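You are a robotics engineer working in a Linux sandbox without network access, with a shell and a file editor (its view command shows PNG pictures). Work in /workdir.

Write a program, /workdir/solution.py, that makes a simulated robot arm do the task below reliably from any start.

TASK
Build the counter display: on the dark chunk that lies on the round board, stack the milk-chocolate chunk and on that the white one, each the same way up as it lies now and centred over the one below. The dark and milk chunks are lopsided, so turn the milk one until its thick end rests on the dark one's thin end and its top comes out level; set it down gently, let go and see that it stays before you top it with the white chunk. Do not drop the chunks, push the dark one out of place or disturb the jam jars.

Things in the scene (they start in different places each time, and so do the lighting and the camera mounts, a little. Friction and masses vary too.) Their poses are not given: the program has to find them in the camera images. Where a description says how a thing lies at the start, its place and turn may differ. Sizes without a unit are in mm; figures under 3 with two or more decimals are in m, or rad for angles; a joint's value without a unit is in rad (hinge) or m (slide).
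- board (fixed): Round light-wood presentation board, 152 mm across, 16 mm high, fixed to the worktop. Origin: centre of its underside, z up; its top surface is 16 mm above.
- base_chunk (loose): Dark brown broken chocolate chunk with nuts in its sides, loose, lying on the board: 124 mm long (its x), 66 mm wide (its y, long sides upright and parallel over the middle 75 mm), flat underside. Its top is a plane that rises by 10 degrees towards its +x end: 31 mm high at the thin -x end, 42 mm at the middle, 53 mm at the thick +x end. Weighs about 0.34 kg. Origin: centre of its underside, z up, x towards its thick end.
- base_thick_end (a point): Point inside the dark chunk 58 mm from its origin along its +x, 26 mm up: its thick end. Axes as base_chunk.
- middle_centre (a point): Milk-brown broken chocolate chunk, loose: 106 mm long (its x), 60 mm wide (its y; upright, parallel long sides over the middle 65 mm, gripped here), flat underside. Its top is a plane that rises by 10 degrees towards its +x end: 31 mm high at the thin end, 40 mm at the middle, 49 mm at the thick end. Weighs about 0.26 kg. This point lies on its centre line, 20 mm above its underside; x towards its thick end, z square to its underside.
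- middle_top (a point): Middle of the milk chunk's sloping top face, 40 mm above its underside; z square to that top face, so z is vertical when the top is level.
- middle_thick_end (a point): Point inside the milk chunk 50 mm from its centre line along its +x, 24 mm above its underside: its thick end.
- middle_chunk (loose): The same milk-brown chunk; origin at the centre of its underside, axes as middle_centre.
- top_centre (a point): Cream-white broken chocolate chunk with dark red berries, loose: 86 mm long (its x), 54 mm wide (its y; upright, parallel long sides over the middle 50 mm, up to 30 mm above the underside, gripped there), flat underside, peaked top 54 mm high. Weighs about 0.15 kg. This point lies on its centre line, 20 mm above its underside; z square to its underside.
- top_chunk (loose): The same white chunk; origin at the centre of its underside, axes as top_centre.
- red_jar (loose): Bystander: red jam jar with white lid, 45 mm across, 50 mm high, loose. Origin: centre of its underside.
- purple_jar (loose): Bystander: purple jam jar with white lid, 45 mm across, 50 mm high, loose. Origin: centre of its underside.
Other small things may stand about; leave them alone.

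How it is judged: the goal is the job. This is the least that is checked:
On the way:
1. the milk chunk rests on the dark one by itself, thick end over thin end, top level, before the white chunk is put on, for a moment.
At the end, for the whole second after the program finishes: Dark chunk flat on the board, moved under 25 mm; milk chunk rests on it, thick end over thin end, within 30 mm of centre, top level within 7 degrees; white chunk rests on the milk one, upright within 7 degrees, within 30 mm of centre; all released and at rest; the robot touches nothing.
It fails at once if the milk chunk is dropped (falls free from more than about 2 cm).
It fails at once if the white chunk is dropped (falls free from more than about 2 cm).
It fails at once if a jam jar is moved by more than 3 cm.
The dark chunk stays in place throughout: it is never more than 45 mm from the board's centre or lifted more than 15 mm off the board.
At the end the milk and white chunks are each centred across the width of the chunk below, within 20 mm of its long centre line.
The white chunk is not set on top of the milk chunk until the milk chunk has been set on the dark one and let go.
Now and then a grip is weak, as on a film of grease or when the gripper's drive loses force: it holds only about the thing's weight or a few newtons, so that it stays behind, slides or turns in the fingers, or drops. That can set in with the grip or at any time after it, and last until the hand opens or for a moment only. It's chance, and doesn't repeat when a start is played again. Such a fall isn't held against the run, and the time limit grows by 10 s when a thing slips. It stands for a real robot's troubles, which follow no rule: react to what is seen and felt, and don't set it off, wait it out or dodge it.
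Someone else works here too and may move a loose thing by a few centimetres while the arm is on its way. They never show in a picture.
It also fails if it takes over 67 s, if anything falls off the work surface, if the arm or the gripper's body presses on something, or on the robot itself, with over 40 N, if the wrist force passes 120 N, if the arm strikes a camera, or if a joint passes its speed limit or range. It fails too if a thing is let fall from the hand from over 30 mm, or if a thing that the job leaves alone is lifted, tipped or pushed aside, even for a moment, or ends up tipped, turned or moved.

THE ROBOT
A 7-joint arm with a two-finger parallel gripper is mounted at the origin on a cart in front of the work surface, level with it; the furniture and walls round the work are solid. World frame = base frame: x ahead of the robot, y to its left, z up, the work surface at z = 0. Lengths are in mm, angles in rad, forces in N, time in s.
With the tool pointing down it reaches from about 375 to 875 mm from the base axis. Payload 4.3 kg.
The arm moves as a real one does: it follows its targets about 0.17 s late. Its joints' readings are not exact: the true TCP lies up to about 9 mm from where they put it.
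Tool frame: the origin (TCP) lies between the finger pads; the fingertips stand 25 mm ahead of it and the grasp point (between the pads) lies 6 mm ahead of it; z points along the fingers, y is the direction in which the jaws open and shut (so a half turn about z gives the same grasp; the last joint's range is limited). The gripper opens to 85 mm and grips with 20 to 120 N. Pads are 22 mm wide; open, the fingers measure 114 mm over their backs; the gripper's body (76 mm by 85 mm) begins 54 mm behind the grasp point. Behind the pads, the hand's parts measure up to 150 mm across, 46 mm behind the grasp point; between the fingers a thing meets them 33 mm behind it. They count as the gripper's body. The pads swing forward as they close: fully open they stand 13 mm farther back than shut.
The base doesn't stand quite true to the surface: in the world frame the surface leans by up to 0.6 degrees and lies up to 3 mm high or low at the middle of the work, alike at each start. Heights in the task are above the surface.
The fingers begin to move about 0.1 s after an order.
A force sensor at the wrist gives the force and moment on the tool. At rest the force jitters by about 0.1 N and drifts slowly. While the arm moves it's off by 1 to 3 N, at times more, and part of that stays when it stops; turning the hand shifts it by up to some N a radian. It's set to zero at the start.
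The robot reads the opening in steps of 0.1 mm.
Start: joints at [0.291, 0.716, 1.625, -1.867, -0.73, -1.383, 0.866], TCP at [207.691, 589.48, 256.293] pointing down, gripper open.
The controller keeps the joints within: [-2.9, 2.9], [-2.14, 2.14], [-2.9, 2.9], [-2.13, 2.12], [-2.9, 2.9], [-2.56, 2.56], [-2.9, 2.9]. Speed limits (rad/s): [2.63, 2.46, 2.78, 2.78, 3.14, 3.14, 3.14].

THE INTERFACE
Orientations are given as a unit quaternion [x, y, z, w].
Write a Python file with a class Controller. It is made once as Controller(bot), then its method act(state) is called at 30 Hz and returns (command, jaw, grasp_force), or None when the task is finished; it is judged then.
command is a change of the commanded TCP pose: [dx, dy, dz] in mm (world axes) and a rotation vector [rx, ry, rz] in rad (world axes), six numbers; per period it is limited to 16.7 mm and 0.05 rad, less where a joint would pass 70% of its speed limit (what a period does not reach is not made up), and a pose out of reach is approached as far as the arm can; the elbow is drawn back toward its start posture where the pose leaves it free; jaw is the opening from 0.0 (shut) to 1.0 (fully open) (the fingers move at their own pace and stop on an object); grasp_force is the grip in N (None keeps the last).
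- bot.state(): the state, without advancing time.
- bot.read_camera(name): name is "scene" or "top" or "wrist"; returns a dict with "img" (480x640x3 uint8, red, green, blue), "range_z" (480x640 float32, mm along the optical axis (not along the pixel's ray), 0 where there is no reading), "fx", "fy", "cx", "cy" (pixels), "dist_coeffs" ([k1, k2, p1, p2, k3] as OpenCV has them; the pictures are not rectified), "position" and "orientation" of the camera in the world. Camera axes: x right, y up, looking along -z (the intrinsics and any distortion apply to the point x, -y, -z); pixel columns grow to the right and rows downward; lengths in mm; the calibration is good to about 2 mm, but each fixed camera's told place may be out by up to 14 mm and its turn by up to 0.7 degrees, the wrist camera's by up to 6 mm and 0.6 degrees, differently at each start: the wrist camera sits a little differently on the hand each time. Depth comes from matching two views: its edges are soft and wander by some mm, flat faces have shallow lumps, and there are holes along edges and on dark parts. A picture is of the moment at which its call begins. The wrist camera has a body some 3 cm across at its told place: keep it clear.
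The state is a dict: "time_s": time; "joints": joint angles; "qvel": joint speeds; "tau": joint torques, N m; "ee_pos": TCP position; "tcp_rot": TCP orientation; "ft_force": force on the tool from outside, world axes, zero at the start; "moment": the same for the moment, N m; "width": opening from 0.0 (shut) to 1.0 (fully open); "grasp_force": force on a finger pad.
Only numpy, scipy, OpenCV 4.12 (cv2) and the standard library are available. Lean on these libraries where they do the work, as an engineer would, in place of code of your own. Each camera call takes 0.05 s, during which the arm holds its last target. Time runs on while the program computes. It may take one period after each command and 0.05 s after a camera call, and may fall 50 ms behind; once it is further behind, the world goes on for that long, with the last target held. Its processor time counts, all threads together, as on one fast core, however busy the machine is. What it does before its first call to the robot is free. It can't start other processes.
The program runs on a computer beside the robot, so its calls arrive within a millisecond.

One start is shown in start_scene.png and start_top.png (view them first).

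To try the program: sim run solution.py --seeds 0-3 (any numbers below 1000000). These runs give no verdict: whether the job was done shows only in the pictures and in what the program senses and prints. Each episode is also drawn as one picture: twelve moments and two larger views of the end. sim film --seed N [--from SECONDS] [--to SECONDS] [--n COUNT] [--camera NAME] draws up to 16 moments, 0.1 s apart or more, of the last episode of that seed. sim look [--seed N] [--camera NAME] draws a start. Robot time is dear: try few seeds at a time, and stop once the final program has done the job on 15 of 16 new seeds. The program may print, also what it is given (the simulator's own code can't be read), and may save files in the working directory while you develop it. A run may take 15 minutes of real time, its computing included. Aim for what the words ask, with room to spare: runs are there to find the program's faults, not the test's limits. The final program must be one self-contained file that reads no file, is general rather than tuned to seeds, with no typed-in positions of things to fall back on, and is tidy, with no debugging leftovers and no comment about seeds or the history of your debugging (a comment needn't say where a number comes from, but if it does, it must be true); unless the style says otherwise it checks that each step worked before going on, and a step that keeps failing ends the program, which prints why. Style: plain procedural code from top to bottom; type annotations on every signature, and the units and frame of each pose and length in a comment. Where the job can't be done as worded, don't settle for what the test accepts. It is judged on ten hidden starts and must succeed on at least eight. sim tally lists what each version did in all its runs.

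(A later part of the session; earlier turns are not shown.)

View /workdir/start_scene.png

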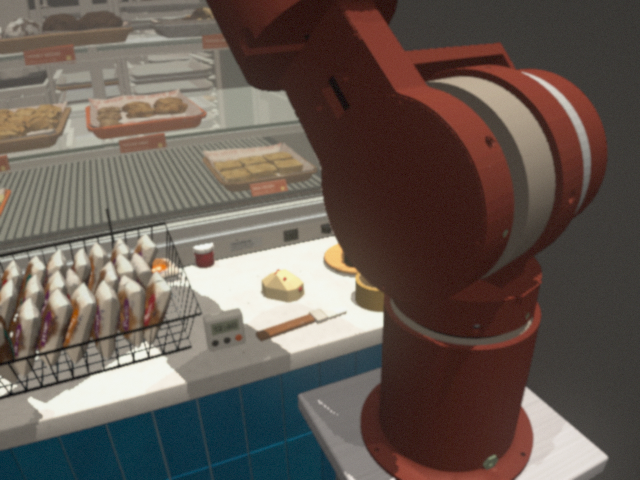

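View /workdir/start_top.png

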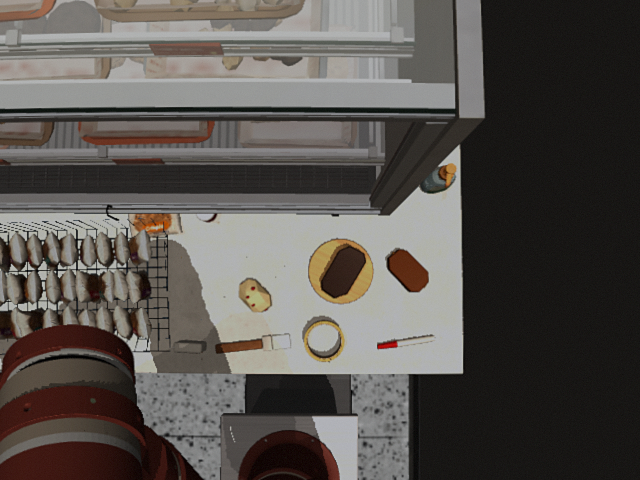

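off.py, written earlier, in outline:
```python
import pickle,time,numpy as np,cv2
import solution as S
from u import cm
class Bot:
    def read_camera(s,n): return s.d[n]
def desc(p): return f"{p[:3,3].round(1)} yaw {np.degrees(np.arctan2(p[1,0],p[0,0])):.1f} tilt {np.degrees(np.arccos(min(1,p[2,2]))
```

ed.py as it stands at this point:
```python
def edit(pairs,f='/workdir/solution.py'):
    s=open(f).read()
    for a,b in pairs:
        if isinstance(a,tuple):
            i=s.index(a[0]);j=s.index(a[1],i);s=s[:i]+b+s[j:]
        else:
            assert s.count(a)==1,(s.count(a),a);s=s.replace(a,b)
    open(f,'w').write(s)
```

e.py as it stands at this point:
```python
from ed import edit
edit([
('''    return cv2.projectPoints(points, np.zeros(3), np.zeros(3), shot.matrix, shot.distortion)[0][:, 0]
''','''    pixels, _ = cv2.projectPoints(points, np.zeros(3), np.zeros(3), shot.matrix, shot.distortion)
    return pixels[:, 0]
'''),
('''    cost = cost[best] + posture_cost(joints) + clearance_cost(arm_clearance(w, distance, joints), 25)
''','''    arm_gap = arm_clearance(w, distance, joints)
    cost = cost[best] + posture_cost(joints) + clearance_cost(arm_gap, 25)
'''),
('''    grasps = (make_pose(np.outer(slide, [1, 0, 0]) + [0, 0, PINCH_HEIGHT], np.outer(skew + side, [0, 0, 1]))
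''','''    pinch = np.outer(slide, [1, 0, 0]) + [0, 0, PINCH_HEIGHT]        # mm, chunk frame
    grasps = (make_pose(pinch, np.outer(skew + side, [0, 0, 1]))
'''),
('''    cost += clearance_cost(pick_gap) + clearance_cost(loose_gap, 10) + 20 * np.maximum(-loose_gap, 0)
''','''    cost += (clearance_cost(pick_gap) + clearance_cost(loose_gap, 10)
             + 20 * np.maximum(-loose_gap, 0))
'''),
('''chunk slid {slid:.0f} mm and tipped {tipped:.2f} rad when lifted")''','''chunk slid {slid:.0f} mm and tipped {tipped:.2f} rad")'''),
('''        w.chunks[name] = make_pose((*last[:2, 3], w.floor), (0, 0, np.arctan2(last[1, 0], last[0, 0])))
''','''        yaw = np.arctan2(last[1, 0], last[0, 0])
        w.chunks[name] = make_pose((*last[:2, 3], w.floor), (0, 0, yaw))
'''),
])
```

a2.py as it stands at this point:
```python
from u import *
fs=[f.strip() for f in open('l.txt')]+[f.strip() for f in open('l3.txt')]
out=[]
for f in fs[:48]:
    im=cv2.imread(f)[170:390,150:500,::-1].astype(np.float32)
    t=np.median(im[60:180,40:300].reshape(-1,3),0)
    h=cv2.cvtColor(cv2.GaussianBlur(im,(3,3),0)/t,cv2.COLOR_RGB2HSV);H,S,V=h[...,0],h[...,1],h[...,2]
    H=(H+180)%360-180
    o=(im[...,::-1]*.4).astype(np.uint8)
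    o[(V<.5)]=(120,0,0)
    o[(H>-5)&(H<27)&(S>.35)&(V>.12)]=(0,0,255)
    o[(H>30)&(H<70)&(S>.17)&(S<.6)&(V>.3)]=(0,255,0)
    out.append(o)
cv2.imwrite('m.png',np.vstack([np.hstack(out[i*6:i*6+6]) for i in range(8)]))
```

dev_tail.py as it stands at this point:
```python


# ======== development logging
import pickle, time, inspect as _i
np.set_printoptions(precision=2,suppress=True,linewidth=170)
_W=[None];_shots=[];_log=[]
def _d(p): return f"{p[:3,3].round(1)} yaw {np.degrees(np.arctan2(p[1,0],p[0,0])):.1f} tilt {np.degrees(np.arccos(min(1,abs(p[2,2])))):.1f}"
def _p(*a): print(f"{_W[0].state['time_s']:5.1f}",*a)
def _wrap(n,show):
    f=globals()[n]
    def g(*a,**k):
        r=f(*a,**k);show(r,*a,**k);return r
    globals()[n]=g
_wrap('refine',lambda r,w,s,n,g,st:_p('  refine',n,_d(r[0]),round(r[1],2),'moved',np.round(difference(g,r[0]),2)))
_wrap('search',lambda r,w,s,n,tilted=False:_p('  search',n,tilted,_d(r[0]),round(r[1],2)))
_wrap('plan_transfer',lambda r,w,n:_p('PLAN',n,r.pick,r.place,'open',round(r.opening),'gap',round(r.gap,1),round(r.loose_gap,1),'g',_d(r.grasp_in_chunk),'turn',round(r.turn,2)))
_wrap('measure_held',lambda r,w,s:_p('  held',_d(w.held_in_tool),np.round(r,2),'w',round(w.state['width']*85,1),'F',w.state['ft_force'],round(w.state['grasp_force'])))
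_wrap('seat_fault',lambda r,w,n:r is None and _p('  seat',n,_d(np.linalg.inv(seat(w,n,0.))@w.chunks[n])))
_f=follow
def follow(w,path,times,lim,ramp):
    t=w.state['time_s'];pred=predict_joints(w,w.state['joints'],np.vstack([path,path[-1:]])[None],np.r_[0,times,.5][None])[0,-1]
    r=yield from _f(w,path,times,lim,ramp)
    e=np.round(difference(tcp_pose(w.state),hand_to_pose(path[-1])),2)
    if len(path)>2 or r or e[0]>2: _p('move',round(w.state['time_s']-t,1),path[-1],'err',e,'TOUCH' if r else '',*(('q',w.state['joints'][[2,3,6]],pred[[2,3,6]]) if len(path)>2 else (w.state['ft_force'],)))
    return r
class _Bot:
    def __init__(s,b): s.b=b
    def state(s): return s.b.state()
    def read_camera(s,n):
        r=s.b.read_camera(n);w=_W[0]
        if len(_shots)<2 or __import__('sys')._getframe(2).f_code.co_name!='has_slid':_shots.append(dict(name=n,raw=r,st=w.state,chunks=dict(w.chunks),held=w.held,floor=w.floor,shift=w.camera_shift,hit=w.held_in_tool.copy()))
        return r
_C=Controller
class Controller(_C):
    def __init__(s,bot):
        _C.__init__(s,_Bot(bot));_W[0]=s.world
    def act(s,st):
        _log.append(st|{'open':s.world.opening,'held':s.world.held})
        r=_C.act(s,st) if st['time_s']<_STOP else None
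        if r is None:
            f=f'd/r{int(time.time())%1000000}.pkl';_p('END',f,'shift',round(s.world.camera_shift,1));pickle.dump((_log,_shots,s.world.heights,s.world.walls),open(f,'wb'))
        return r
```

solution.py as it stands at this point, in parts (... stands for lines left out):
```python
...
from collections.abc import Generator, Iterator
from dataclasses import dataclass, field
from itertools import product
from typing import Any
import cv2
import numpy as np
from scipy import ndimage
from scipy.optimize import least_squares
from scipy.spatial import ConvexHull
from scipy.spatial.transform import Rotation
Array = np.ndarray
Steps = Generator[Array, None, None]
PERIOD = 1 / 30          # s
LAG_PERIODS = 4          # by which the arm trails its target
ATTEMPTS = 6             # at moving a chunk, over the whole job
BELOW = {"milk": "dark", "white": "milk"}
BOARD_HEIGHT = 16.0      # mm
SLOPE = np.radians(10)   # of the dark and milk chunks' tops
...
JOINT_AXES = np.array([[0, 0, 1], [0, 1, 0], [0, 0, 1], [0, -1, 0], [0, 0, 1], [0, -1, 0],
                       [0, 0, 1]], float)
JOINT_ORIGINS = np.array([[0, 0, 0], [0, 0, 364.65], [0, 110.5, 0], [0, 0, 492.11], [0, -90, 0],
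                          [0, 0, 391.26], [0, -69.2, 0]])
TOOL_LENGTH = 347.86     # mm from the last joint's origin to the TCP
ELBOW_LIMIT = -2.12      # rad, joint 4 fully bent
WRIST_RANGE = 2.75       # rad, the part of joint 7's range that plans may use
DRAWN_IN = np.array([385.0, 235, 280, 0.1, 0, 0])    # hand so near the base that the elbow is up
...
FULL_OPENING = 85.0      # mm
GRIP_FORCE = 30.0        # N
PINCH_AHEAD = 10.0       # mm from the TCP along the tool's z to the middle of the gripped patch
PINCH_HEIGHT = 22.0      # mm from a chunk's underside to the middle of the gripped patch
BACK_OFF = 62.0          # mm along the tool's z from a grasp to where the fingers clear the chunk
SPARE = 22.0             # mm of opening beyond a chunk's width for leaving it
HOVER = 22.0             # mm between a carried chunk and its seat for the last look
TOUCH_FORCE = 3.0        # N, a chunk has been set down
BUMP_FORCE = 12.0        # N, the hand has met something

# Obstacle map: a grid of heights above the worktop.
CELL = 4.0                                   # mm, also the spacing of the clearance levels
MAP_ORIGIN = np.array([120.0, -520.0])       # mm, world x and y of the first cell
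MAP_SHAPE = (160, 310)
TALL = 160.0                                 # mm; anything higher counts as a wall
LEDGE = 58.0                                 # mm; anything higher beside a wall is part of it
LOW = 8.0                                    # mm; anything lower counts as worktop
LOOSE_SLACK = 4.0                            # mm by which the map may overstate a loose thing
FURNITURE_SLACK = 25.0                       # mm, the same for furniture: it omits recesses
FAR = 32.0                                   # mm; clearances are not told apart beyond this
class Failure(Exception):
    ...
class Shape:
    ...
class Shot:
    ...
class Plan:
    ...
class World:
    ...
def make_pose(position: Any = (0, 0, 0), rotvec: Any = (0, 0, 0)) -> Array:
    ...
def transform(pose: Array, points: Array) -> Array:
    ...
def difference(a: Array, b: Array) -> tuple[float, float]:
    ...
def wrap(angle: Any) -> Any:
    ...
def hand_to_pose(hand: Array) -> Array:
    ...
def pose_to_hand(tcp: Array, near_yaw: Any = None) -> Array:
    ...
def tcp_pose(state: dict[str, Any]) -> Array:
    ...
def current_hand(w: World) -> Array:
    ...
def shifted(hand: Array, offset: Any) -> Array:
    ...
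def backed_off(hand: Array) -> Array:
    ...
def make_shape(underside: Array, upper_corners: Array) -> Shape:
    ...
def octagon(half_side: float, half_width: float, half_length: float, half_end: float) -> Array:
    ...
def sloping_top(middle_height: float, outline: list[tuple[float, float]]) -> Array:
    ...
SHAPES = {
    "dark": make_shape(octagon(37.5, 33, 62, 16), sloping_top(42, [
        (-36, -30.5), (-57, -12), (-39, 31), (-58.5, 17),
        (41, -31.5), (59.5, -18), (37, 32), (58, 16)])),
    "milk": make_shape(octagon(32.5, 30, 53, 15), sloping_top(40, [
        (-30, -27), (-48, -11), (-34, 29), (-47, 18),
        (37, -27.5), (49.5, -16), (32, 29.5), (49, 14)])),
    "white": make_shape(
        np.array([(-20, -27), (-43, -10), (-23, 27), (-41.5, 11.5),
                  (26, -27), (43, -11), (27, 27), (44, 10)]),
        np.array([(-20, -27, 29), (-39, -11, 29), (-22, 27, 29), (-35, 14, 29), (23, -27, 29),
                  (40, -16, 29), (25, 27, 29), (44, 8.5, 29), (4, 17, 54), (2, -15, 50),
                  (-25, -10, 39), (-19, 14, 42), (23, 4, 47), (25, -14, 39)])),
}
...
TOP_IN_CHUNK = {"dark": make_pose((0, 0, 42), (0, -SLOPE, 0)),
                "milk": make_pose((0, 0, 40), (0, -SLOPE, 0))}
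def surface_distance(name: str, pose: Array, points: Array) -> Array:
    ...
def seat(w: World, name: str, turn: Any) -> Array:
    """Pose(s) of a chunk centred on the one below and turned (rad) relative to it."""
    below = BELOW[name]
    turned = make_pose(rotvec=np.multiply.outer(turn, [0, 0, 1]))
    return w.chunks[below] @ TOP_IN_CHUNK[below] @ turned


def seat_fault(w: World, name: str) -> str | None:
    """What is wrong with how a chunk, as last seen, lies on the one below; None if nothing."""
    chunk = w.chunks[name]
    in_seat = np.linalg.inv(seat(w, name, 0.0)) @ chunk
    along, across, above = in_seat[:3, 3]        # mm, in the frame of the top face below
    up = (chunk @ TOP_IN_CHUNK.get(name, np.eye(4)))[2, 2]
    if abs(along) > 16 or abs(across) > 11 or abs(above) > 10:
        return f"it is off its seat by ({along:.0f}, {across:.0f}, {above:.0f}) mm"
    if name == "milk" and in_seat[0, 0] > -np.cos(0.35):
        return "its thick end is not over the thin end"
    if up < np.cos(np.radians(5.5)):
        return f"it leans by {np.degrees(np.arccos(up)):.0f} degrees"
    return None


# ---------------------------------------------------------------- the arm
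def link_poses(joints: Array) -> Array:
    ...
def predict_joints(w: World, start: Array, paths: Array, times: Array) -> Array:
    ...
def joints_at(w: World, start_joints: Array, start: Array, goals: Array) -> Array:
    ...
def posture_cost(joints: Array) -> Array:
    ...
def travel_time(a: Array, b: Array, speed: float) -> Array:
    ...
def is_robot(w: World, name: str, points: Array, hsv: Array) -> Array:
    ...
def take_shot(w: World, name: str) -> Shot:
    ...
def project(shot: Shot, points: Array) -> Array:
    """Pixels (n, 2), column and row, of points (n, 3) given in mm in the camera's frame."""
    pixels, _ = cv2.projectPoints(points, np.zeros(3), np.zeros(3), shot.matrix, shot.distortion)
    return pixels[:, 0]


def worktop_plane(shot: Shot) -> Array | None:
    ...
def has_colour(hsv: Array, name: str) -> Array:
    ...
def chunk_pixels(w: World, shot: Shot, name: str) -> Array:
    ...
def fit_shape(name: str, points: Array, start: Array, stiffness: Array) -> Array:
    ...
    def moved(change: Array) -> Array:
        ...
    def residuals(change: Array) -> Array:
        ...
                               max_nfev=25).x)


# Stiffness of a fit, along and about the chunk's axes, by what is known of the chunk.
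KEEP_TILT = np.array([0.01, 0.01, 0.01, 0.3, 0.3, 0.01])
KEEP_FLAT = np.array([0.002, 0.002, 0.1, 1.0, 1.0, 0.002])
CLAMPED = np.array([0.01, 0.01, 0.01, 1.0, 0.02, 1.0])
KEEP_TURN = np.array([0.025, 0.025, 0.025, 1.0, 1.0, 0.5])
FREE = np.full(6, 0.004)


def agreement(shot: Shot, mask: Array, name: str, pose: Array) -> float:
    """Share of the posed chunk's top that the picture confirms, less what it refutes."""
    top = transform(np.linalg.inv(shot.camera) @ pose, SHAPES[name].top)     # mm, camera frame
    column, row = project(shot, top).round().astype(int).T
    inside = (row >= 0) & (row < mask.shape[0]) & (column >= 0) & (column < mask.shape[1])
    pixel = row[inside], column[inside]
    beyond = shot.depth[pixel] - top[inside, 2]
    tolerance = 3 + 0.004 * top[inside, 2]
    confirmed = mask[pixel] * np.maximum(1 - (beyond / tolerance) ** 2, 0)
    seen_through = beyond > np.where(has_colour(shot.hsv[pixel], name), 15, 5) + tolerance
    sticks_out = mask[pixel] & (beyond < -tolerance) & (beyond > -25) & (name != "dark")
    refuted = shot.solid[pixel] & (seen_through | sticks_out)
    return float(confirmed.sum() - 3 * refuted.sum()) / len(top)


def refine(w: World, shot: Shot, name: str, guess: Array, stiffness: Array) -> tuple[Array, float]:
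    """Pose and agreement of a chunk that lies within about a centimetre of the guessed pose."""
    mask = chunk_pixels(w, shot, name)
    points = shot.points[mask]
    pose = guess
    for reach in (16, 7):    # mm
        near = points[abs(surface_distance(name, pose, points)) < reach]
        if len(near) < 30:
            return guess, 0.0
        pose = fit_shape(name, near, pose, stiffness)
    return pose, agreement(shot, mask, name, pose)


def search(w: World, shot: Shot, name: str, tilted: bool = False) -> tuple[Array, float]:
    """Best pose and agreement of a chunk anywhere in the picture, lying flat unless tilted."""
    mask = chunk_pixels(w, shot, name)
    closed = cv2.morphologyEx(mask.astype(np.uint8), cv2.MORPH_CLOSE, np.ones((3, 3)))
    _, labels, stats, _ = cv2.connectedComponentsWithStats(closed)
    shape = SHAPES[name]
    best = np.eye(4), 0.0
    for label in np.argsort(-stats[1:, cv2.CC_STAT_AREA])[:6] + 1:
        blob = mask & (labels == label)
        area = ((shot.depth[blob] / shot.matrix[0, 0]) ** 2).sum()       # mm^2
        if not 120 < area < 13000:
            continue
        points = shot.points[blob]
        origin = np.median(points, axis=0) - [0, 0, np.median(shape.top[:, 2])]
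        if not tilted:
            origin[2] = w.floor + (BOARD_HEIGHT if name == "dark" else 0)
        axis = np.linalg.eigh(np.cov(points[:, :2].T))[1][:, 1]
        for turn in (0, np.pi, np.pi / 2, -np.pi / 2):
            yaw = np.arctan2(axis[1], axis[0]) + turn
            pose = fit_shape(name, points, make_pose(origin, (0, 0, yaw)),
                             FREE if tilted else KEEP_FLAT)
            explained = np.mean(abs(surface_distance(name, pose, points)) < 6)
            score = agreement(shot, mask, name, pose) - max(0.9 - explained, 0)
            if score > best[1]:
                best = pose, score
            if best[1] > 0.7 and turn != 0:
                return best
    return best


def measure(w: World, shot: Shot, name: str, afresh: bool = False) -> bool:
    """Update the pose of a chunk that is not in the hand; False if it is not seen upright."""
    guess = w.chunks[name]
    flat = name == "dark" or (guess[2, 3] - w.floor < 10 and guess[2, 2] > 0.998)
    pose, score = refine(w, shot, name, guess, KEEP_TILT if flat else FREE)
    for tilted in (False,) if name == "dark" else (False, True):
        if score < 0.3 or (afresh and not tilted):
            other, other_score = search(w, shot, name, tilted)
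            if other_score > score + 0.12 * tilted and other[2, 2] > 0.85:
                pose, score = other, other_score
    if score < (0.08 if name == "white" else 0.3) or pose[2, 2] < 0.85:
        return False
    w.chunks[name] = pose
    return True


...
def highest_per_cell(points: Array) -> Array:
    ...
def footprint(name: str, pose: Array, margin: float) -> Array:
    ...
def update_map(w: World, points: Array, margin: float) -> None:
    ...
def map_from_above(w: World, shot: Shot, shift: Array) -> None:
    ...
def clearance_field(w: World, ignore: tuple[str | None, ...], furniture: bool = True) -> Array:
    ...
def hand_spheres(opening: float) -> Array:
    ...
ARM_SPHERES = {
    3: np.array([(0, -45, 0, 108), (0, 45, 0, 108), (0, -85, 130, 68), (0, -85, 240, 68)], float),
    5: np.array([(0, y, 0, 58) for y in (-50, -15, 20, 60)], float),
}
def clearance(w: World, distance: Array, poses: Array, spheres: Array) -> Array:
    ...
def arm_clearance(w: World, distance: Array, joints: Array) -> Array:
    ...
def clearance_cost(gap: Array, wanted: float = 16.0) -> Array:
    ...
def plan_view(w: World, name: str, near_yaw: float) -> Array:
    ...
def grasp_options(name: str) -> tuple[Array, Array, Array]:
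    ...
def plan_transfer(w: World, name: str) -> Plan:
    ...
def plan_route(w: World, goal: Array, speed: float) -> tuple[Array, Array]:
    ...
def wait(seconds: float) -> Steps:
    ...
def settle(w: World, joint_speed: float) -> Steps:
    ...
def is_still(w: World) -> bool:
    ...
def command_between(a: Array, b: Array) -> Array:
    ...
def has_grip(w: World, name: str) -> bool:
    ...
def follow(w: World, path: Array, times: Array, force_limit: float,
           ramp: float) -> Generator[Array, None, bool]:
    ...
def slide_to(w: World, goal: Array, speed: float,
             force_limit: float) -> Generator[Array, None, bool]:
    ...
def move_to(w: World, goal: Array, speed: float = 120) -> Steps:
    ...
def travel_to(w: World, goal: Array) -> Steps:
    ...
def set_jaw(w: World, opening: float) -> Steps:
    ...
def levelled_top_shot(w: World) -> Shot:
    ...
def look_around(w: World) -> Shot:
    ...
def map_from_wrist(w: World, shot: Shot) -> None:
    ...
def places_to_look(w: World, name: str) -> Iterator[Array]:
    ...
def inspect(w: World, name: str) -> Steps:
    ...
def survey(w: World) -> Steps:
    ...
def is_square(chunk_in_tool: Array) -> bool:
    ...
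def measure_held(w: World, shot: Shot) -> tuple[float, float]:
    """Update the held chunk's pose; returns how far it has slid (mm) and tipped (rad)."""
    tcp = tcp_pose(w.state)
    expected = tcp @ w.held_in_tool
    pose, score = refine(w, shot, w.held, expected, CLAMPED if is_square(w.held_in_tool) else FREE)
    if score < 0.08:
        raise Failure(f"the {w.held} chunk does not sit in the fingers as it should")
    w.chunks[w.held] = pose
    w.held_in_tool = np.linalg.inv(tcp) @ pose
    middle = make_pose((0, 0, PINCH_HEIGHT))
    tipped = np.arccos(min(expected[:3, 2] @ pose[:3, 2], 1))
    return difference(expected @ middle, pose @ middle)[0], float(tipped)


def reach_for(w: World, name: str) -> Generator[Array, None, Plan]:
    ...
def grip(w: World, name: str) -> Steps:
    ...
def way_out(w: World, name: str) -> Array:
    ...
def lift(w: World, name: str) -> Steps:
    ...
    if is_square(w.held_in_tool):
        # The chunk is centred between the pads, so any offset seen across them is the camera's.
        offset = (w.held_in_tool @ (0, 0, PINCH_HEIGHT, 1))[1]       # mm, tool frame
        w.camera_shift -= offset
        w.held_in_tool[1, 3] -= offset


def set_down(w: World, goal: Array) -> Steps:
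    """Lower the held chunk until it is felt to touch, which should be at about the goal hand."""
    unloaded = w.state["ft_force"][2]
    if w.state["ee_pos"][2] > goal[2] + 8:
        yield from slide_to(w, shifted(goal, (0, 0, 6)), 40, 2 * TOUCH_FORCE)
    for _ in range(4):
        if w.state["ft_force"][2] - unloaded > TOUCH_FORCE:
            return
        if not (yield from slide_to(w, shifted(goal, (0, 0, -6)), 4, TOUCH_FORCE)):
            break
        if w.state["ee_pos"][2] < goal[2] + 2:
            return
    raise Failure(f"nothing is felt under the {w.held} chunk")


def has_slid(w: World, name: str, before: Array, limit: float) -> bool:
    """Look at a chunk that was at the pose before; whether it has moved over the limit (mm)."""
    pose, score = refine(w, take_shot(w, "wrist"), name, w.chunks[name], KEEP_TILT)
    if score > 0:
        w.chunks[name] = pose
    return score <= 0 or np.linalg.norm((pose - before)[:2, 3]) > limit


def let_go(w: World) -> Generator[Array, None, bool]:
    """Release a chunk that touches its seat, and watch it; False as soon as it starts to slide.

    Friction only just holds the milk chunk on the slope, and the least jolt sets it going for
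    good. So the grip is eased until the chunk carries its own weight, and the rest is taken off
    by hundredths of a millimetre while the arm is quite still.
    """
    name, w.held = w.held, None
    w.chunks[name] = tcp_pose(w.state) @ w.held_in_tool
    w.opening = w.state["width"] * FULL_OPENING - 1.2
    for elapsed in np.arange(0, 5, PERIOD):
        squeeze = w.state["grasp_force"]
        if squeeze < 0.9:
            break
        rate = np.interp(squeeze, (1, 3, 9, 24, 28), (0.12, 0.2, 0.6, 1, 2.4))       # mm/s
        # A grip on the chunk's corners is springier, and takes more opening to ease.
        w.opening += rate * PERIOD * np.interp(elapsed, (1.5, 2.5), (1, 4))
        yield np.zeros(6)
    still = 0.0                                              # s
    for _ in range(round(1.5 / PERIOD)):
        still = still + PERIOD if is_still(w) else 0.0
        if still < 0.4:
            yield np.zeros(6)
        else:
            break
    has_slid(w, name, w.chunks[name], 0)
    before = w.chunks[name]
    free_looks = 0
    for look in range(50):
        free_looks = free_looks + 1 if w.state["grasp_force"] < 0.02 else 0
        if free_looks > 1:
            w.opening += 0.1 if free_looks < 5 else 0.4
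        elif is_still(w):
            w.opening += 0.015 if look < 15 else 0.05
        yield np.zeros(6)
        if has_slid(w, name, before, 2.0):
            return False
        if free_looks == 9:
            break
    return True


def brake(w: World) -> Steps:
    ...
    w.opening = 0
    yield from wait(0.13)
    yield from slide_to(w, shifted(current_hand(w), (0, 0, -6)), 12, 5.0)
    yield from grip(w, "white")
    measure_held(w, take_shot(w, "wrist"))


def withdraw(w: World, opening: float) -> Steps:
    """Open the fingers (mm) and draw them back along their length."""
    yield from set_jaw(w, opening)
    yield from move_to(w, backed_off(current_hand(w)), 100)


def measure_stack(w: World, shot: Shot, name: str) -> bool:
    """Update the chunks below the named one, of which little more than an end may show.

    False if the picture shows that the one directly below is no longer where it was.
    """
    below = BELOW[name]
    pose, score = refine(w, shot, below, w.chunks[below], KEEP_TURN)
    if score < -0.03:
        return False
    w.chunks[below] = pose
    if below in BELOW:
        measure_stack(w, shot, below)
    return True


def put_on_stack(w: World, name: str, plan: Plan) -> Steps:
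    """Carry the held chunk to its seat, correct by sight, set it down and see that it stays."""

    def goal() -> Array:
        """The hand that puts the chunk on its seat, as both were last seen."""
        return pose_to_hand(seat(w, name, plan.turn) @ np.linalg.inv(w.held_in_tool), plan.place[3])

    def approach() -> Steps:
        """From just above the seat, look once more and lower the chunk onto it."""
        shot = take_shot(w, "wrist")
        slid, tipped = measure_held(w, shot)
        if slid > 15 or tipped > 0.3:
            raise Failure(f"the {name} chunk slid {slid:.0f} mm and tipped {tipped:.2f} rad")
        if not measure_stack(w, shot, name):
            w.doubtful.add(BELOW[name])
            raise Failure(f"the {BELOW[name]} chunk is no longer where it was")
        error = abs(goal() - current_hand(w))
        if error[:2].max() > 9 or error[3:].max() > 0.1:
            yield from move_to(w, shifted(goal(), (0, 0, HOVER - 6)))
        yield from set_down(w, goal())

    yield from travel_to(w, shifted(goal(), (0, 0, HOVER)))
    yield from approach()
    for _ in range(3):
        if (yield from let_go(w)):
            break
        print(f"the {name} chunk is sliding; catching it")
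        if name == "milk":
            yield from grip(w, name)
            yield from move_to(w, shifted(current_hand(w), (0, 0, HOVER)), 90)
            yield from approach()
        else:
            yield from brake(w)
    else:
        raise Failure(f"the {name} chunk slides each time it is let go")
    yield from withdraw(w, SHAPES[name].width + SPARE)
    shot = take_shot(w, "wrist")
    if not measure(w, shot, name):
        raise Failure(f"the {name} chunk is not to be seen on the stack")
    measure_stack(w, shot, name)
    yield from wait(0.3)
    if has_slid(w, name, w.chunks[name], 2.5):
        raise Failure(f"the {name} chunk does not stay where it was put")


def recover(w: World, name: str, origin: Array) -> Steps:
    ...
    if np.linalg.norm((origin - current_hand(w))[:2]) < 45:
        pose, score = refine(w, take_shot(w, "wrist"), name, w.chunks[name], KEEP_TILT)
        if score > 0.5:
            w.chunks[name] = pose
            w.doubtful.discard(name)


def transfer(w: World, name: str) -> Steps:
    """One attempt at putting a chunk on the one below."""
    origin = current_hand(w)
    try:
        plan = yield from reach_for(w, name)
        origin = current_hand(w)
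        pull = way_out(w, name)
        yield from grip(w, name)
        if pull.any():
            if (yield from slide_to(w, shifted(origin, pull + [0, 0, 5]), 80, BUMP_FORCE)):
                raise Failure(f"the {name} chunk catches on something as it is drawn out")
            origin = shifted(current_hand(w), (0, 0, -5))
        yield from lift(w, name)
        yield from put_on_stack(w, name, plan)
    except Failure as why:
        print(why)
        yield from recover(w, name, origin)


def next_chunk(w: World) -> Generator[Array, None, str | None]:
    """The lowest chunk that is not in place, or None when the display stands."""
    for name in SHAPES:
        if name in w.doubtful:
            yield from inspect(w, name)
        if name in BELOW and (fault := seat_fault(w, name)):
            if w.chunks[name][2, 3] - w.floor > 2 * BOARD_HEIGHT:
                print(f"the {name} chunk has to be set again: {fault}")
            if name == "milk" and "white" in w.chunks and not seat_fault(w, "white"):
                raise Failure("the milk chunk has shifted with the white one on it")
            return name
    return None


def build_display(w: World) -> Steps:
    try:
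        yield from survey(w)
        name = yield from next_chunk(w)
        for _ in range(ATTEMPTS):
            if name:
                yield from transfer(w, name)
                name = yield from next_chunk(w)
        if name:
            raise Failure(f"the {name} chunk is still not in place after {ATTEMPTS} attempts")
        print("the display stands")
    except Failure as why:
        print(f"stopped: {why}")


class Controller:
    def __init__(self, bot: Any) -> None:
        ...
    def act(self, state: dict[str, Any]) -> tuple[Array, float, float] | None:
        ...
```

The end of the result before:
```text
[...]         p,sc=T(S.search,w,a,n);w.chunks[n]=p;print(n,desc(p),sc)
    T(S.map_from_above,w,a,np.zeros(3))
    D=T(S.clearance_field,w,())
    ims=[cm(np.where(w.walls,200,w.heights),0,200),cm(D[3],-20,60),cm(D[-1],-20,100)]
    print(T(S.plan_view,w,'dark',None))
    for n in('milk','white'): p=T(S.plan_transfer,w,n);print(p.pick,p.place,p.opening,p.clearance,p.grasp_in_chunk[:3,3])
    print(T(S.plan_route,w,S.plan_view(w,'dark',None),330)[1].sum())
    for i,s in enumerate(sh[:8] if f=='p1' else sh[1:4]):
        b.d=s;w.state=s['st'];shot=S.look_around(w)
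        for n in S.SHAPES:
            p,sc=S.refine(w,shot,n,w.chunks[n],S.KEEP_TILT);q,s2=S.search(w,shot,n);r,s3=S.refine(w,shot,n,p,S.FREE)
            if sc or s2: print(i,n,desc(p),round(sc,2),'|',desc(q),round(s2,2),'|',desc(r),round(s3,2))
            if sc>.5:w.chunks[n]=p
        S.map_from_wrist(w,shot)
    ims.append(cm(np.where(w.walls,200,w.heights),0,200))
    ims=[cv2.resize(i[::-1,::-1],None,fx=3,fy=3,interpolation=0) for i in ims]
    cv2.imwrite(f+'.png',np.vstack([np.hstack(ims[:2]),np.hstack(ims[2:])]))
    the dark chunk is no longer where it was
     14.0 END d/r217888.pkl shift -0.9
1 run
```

```bash
cd /workdir && cat > a101.py <<'EOF'
from off import *
import sys
log,shots,H,Wl=pickle.load(open(sys.argv[1],'rb'));i=int(sys.argv[2]);name=sys.argv[3]
b=Bot();w=S.World(b,shots[0]['st'],shots[0]['st']['joints'])
for s in shots[:i+1 if i>=0 else len(shots)+i+1]:
    if s['name']!='wrist':continue
    b.d={'wrist':s['raw']};w.state=s['st'];w.camera_shift=s['shift'];w.floor=s['floor'];sh=S.take_shot(w,'wrist')
w.chunks=dict(s['chunks']);w.held=s['held'];w.held_in_tool=s['hit'];print(s['st']['time_s'])
if w.held:S.measure_held(w,sh)
m=S.chunk_pixels(w,sh,name)
p,sc=S.refine(w,sh,name,w.chunks[name],S.KEEP_TURN);print(desc(w.chunks[name]),desc(p),sc,m.sum())
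im=np.clip(s['raw']['img'][...,::-1]*1.3,0,255).astype(np.uint8).copy();im2=im.copy()
im2[cv2.resize(m.astype(np.uint8),None,fx=2,fy=2,interpolation=0)>0]=(0,255,0)
for q,c in((w.chunks[name],(255,0,0)),(p,(0,0,255))):
    for u,v in S.project(sh,S.transform(np.linalg.inv(sh.camera)@q,S.SHAPES[name].corners[8:]))*2: cv2.circle(im2,(int(u),int(v)),3,c,-1)
d=cm(cv2.resize(np.where(sh.depth>0,sh.points[...,2],-50).astype(np.float32),None,fx=2,fy=2,interpolation=0),-10,130)
v=(cv2.resize(sh.solid.astype(np.uint8),None,fx=2,fy=2,interpolation=0)[...,None]*im)
cv2.imwrite('m.png',np.vstack([np.hstack([im,im2]),np.hstack([d,v])]))
EOF
grep -a "refine dark" out.txt; python3 a101.py d/r217888.pkl -1 dark
```

View /workdir/m.png

```text
      4.9   refine dark [535.9 -88.   14. ] yaw -2.5 tilt 0.3 0.69 moved [5.4  0.08]
     13.1   refine dark [549.7 -98.   17.3] yaw -3.2 tilt 0.0 -0.1 moved [16.82  0.  ]
13.05
[537.  -87.4  14.2] yaw -3.2 tilt 0.0 [549.7 -98.   17.3] yaw -3.2 tilt 0.0 -0.09831668382380077 1297
```

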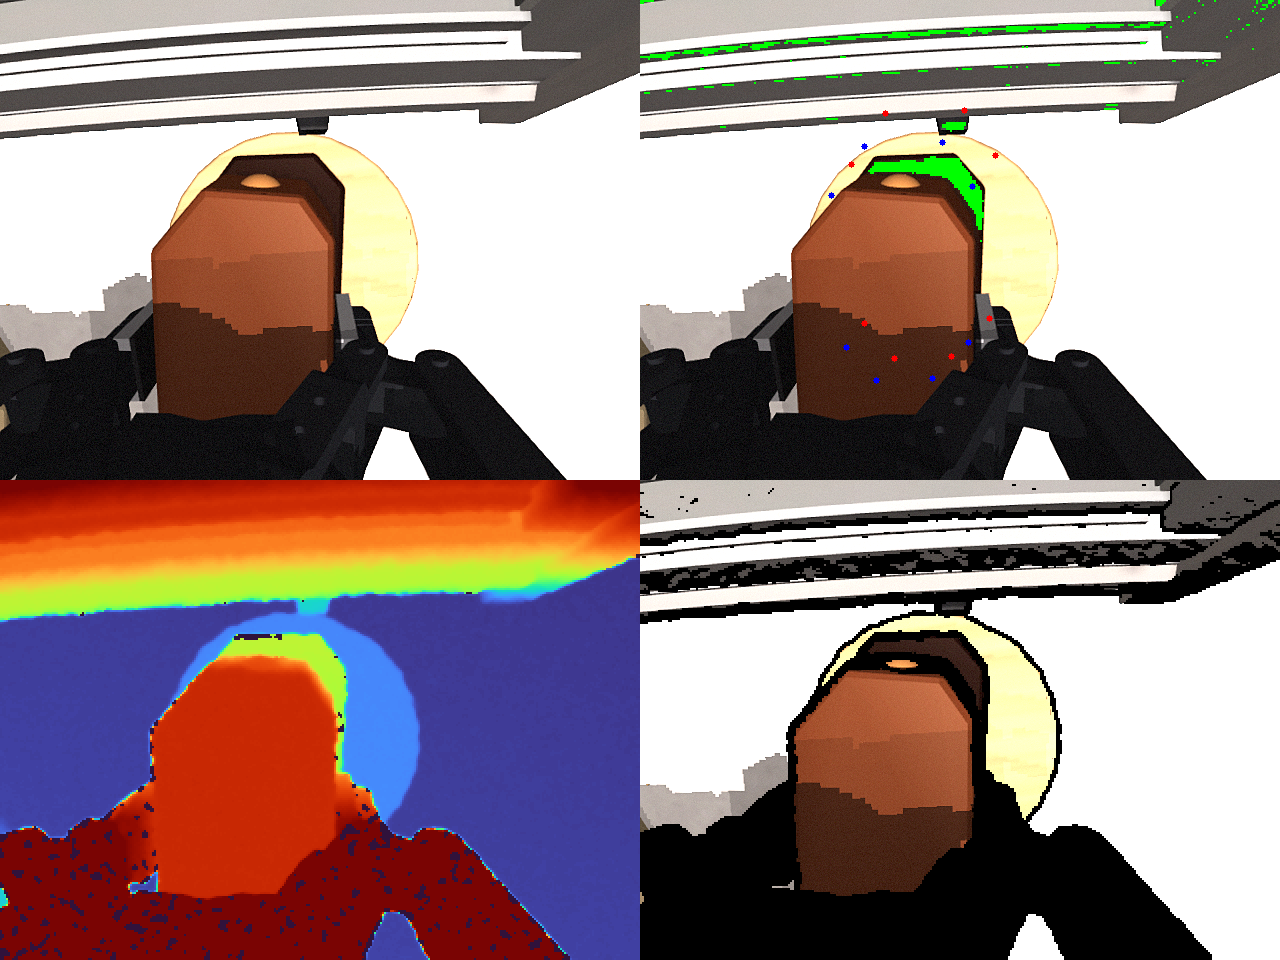

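```bash
cd /workdir && cat > e.py <<'EOF'
from ed import edit
edit([
('''BUMP_FORCE = 12''','''SEATED_FORCE = 0.7       # N, the seat bears part of a chunk's weight
BUMP_FORCE = 12'''),
('''KEEP_TURN = np.array([0.025, 0.025, 0.025, 1.0, 1.0, 0.5])
''',''),
('''    """Pixels (n, 2), column and row, of points (n, 3) given in mm in the camera's frame."""
    pixels, _ = cv2.projectPoints(points, np.zeros(3), np.zeros(3), shot.matrix, shot.distortion)
    return pixels[:, 0]
''','''    """Pixels (..., 2), column and row, of points (..., 3) given in mm in the camera's frame."""
    pixels, _ = cv2.projectPoints(points.reshape(-1, 3), np.zeros(3), np.zeros(3), shot.matrix,
                                  shot.distortion)
    return pixels.reshape(*points.shape[:-1], 2)
'''),
(('def agreement(','def refine('),'''def agreement(shot: Shot, mask: Array, name: str, pose: Array) -> Any:
    """Share of the chunk's top that the picture confirms, less what it refutes, per pose."""
    top = transform(np.linalg.inv(shot.camera) @ pose, SHAPES[name].top)     # mm, camera frame
    column, row = np.moveaxis(project(shot, top).round().astype(int), -1, 0)
    inside = (row >= 0) & (row < mask.shape[0]) & (column >= 0) & (column < mask.shape[1])
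    pixel = row * inside, column * inside
    beyond = shot.depth[pixel] - top[..., 2]
    tolerance = 3 + 0.004 * top[..., 2]
    confirmed = mask[pixel] * np.maximum(1 - (beyond / tolerance) ** 2, 0)
    seen_through = beyond > np.where(has_colour(shot.hsv[pixel], name), 15, 5) + tolerance
    sticks_out = mask[pixel] & (beyond < -tolerance) & (beyond > -25) & (name != "dark")
    refuted = shot.solid[pixel] & (seen_through | sticks_out)
    return np.mean(inside * (confirmed - 3 * refuted), axis=-1)


'''),
('''def search(w''','''def refine_either_way(w: World, shot: Shot, name: str, guess: Array,
                      stiffness: Array) -> tuple[Array, float]:
    """As refine, but also try the white chunk end for end: its two ends look much alike."""
    pose, score = refine(w, shot, name, guess, stiffness)
    if name == "white" and score < 0.7:
        other, other_score = refine(w, shot, name, guess @ np.diag([-1, -1, 1, 1]), stiffness)
        if other_score > score + 0.06:
            return other, other_score
    return pose, score


def search(w'''),
("pose, score = refine(w, shot, name, guess, KEEP_TILT if flat else FREE)","pose, score = refine_either_way(w, shot, name, guess, KEEP_TILT if flat else FREE)"),
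('''    pose, score = refine(w, shot, w.held, expected, CLAMPED if is_square(w.held_in_tool) else FREE)
''','''    stiffness = CLAMPED if is_square(w.held_in_tool) else FREE
    pose, score = refine_either_way(w, shot, w.held, expected, stiffness)
'''),
(('def set_down(','def has_slid('),'''def set_down(w: World, goal: Array) -> Generator[Array, None, float]:
    """Lower the held chunk until it is felt to touch, which should be at about the goal hand.

    Returns the vertical force (N) that the wrist read while the chunk still hung free.
    """
    hanging = w.state["ft_force"][2]
    if w.state["ee_pos"][2] > goal[2] + 8:
        if not (yield from slide_to(w, shifted(goal, (0, 0, 6)), 40, 2 * TOUCH_FORCE)):
            hanging = w.state["ft_force"][2]
    for _ in range(4):
        if w.state["ft_force"][2] - hanging > TOUCH_FORCE:
            return hanging
        if not (yield from slide_to(w, shifted(goal, (0, 0, -6)), 4, TOUCH_FORCE)):
            break
        if w.state["ee_pos"][2] < goal[2] + 2:
            return hanging
    raise Failure(f"nothing is felt under the {w.held} chunk")


'''),
(('def let_go(','def withdraw('),'''def ease_grip(w: World, hanging: float) -> Steps:
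    """Ease the grip to about a newton, with the arm still and the chunk felt to be on its seat.

    The arm creeps after it has stopped, and may lift the chunk off again: then the wrist reads
    the force (N) of the hanging chunk once more, and the hand is lowered.
    """
    w.opening = w.state["width"] * FULL_OPENING - 1.2
    calm, eased = 0.0, 0.0       # s
    for elapsed in np.arange(0, 7, PERIOD):
        squeeze = w.state["grasp_force"]
        if squeeze < 1.2:
            return
        lifted = squeeze < 15 and w.state["ft_force"][2] - hanging < SEATED_FORCE
        calm = calm + PERIOD if is_still(w) and not lifted else 0.0
        if squeeze > 4.5 or calm > 0.25 or elapsed > 4:
            rate = np.interp(squeeze, (1, 3, 9, 24, 28), (0.14, 0.22, 0.6, 1, 2.4))      # mm/s
            # A grip on the chunk's corners is springier, and takes more opening to ease.
            w.opening += rate * PERIOD * np.interp(eased, (1.5, 2.5), (1, 4))
            eased += PERIOD
        yield np.array([0, 0, -0.05 * lifted, 0, 0, 0])


def let_go(w: World, hanging: float) -> Generator[Array, None, bool]:
    """Release a chunk that touches its seat, and watch it; False as soon as it starts to slide.

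    Friction only just holds the milk chunk on the slope, and the least jolt sets it going for
    good. So the last of the grip is taken off by hundredths of a millimetre.
    """
    name, w.held = w.held, None
    w.chunks[name] = tcp_pose(w.state) @ w.held_in_tool
    yield from ease_grip(w, hanging)
    has_slid(w, name, w.chunks[name], 0)
    before = w.chunks[name]
    free_looks = 0
    for look in range(50):
        free_looks = free_looks + 1 if w.state["grasp_force"] < 0.02 else 0
        if free_looks > 1:
            w.opening += 0.1 if free_looks < 5 else 0.4
        elif is_still(w):
            w.opening += 0.015 if look < 18 else 0.05
        yield np.zeros(6)
        if has_slid(w, name, before, 2.0):
            return False
        if free_looks == 9:
            break
    return True


def brake(w: World) -> Steps:
    """Stop a sliding stack by gripping the white chunk and pressing it on the milk one."""
    set_at = tcp_pose(w.state) @ w.held_in_tool
    w.opening = 0
    yield from wait(0.13)
    yield from slide_to(w, shifted(current_hand(w), (0, 0, -6)), 12, 5.0)
    yield from grip(w, "white")
    measure_held(w, take_shot(w, "wrist"))
    # The white chunk lies level, so it only moves with the milk one.
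    w.chunks["milk"] = make_pose((w.chunks["white"] - set_at)[:3, 3]) @ w.chunks["milk"]


'''),
(('''    below = BELOW[name]
    pose, score = refine(w, shot, below''','def put_on_stack('),'''    below = BELOW[name]
    mask = chunk_pixels(w, shot, below)
    face = w.chunks[below] @ TOP_IN_CHUNK[below]
    points = transform(np.linalg.inv(face), shot.points[mask])       # mm, frame of its top face
    on_face = (abs(points) < (70, 40, 8)).all(axis=1)
    rise = np.median(points[on_face, 2]) if on_face.sum() > 30 else 0.0
    steps = np.array([(x, y, rise) for x, y in product(range(-15, 16, 3), repeat=2)])
    shifts = make_pose(steps @ face[:3, :3].T)
    scores = agreement(shot, mask, below, shifts @ w.chunks[below])
    best = np.argmax(scores - 0.001 * np.linalg.norm(steps, axis=1))
    if scores[best] < -0.03:
        return False
    w.chunks[below] = shifts[best] @ w.chunks[below]
    if below in BELOW:
        # A small shift is the arm's or the camera's error, which the whole stack shares.
        w.chunks[BELOW[below]] = shifts[best] @ w.chunks[BELOW[below]]
        measure_stack(w, shot, below)
    return True


'''),
(('def put_on_stack(','def transfer('),'''def hand_at_seat(w: World, plan: Plan) -> Array:
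    """The hand that puts the held chunk on its seat, as both were last seen."""
    turns = plan.turn + np.array([0, np.pi] if w.held == "white" else [0])
    hands = pose_to_hand(seat(w, w.held, turns) @ np.linalg.inv(w.held_in_tool), plan.place[3])
    return hands[np.argmin(abs(hands[:, 3] - plan.place[3]))]


def approach_seat(w: World, plan: Plan) -> Generator[Array, None, float]:
    """From just above the seat, look once more and lower the held chunk; returns as set_down."""
    shot = take_shot(w, "wrist")
    slid, tipped = measure_held(w, shot)
    if slid > 15 or tipped > 0.3:
        raise Failure(f"the {w.held} chunk slid {slid:.0f} mm and tipped {tipped:.2f} rad")
    if not measure_stack(w, shot, w.held):
        w.doubtful.add(BELOW[w.held])
        raise Failure(f"the {BELOW[w.held]} chunk is no longer where it was")
    goal = hand_at_seat(w, plan)
    error = abs(goal - current_hand(w))
    if error[:2].max() > 9 or error[3:].max() > 0.1:
        yield from move_to(w, shifted(goal, (0, 0, HOVER - 6)))
    return (yield from set_down(w, goal))


def put_on_stack(w: World, name: str, plan: Plan) -> Steps:
    """Carry the held chunk to its seat, correct by sight, set it down and see that it stays."""
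    yield from travel_to(w, shifted(hand_at_seat(w, plan), (0, 0, HOVER)))
    hanging = yield from approach_seat(w, plan)
    for _ in range(3):
        if (yield from let_go(w, hanging)):
            break
        print(f"the {name} chunk is sliding; catching it")
        if name == "milk":
            yield from grip(w, name)
            yield from move_to(w, shifted(current_hand(w), (0, 0, HOVER)), 90)
            hanging = yield from approach_seat(w, plan)
        else:
            yield from brake(w)
    else:
        raise Failure(f"the {name} chunk slides each time it is let go")
    yield from withdraw(w, SHAPES[name].width + SPARE)
    shot = take_shot(w, "wrist")
    if not measure(w, shot, name):
        raise Failure(f"the {name} chunk is not to be seen on the stack")
    if not measure_stack(w, shot, name) and name == "white":
        w.doubtful.add("milk")
    yield from wait(0.3)
    if has_slid(w, name, w.chunks[name], 2.5):
        raise Failure(f"the {name} chunk does not stay where it was put")


def lowest_corner(name: str, pose: Array) -> float:
    """World z (mm) of a posed chunk's lowest corner."""
    return transform(pose, SHAPES[name].corners)[:, 2].min()


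def recover(w: World, name: str, origin: Array, ground: float) -> Steps:
    """Free the hand after a failed step.

    A chunk still held goes back to the hand at origin, where it lay at world z = ground (mm).
    """
    w.doubtful.add(name)
    if w.held and has_grip(w, name):
        sag = ground - lowest_corner(name, hand_to_pose(origin) @ w.held_in_tool)
        try:
            if np.linalg.norm((origin - current_hand(w))[:2]) > 15:
                yield from travel_to(w, shifted(origin, (0, 0, sag + HOVER)))
            yield from set_down(w, shifted(origin, (0, 0, sag)))
        except Failure as why:
            print(why)
    if w.held:
        last = tcp_pose(w.state) @ w.held_in_tool
        yaw = np.arctan2(last[1, 0], last[0, 0])
        w.chunks[name] = make_pose((*last[:2, 3], ground), (0, 0, yaw))
        w.held = None
    yield from withdraw(w, SHAPES[name].width + SPARE)
    if np.linalg.norm((origin - current_hand(w))[:2]) < 45:
        pose, score = refine_either_way(w, take_shot(w, "wrist"), name, w.chunks[name], KEEP_TILT)
        if score > 0.5:
            w.chunks[name] = pose
            w.doubtful.discard(name)


'''),
('''    origin = current_hand(w)
    try:
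        plan = yield from reach_for(w, name)
        origin = current_hand(w)
''','''    origin, ground = current_hand(w), w.floor
    try:
        plan = yield from reach_for(w, name)
        origin, ground = current_hand(w), lowest_corner(name, w.chunks[name])
'''),
("recover(w, name, origin)\n","recover(w, name, origin, ground)\n"),
(('def next_chunk(','def build_display'),'''def is_on_stack(w: World, name: str) -> bool:
    """Whether the chunk was last seen higher up than the board."""
    return name in w.chunks and w.chunks[name][2, 3] - w.floor > 2 * BOARD_HEIGHT


def next_chunk(w: World) -> Generator[Array, None, str | None]:
    """The lowest chunk that is not in place, or None when the display stands."""
    if is_on_stack(w, "white") and ("milk" in w.doubtful or seat_fault(w, "milk")):
        raise Failure("the milk chunk has shifted with the white one on it")
    for name in SHAPES:
        if name in w.doubtful:
            yield from inspect(w, name)
        if name in BELOW and (fault := seat_fault(w, name)):
            if is_on_stack(w, name):
                print(f"the {name} chunk has to be set again: {fault}")
            return name
    return None


'''),
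])
edit([("_wrap('seat_fault'","""_ms=measure_stack
def measure_stack(w,s,n):
    b=w.chunks[BELOW[n]];t=time.process_time();r=_ms(w,s,n);_p('  stack',BELOW[n],r,(w.chunks[BELOW[n]]-b)[:3,3],round(time.process_time()-t,3));return r
_eg=ease_grip
def ease_grip(w,h):
    t=w.state['time_s'];z=0
    for c in _eg(w,h): z+=c[2];yield c
    _p('  eased',round(w.state['time_s']-t,1),'down',round(z,2),'support',round(w.state['ft_force'][2]-h,2))
_wrap('seat_fault'""")],'dev_tail.py')
EOF
python3 e.py && awk 'length>100{print FILENAME": "FNR": "length}' solution.py
cat > a2.py <<'EOF'
from off import *
import sys,glob
ims=[]
for f in sys.argv[1:]:
  log,shots,H,Wl=pickle.load(open(f,'rb'))
  b=Bot();w=S.World(b,shots[0]['st'],shots[0]['st']['joints'])
  for s in shots:
    if s['name']!='wrist':continue
    b.d={'wrist':s['raw']};w.state=s['st'];w.camera_shift=s['shift'];w.floor=s['floor'];sh=S.take_shot(w,'wrist')
    w.chunks=dict(s['chunks']);w.held=s['held'];w.held_in_tool=s['hit']
    if not w.held or np.linalg.norm(s['st']['ee_pos'][:2]-w.chunks['dark'][:2,3])>45: continue
    try:S.measure_held(w,sh)
    except S.Failure: continue
    name=S.BELOW[w.held];old=w.chunks[name];r=T(S.measure_stack,w,sh,w.held);p=w.chunks[name];print(f,round(s['st']['time_s']),name,r,(p-old)[:3,3])
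    im=np.clip(s['raw']['img'][...,::-1]*1.5,0,255).astype(np.uint8).copy()
    for q,c in((old,(255,0,0)),(p,(0,0,255))):
        for u,v in S.project(sh,S.transform(np.linalg.inv(sh.camera)@q,S.SHAPES[name].corners[8:]))*2: cv2.circle(im,(int(u),int(v)),3,c,-1)
    ims.append(im[60:360,100:420])
ims=ims[:16];ims+=[ims[0]*0]*(-len(ims)%4);cv2.imwrite('m.png',np.vstack([np.hstack(ims[i:i+4]) for i in range(0,len(ims),4)]))
EOF
python3 a2.py d/r217888.pkl d/r217862.pkl d/r217557.pkl d/r217549.pkl d/r217261.pkl d/r217257.pkl d/r217212.pkl d/r217205.pkl
```

View /workdir/m.png

```text
   [measure_stack 0.016]
d/r217888.pkl 13 dark True [-0.61 -8.98  0.65]
   [measure_stack 0.016]
d/r217862.pkl 14 dark True [-5.2  -2.34 -2.21]
   [measure_stack 0.030]
d/r217862.pkl 30 milk True [11.    4.8  -0.86]
   [measure_stack 0.016]
d/r217557.pkl 12 dark True [ 0.35 -5.99  0.14]
   [measure_stack 0.029]
d/r217557.pkl 28 milk True [ 9.    0.24 -0.23]
   [measure_stack 0.011]
d/r217549.pkl 13 dark True [  5.78 -12.     1.74]
   [measure_stack 0.025]
d/r217549.pkl 40 milk True [-14.98   3.17  -2.48]
   [measure_stack 0.015]
d/r217261.pkl 13 dark True [-0.62 -5.97  0.87]
   [measure_stack 0.024]
d/r217261.pkl 30 milk True [11.77 -3.8  -0.57]
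   [measure_stack 0.015]
d/r217257.pkl 12 dark True [ 4.21 -0.19  0.49]
   [measure_stack 0.030]
d/r217257.pkl 32 milk True [-10.92  -5.82  -0.25]
   [measure_stack 0.015]
d/r217212.pkl 14 dark True [-17.25   1.55  -2.47]
   [measure_stack 0.025]
d/r217212.pkl 47 milk True [-17.46   1.17  -0.78]
   [measure_stack 0.016]
d/r217205.pkl 14 dark True [-8.7  -2.23 -3.83]
   [measure_stack 0.026]
d/r217205.pkl 36 milk True [-12.53   2.22   0.79]
```

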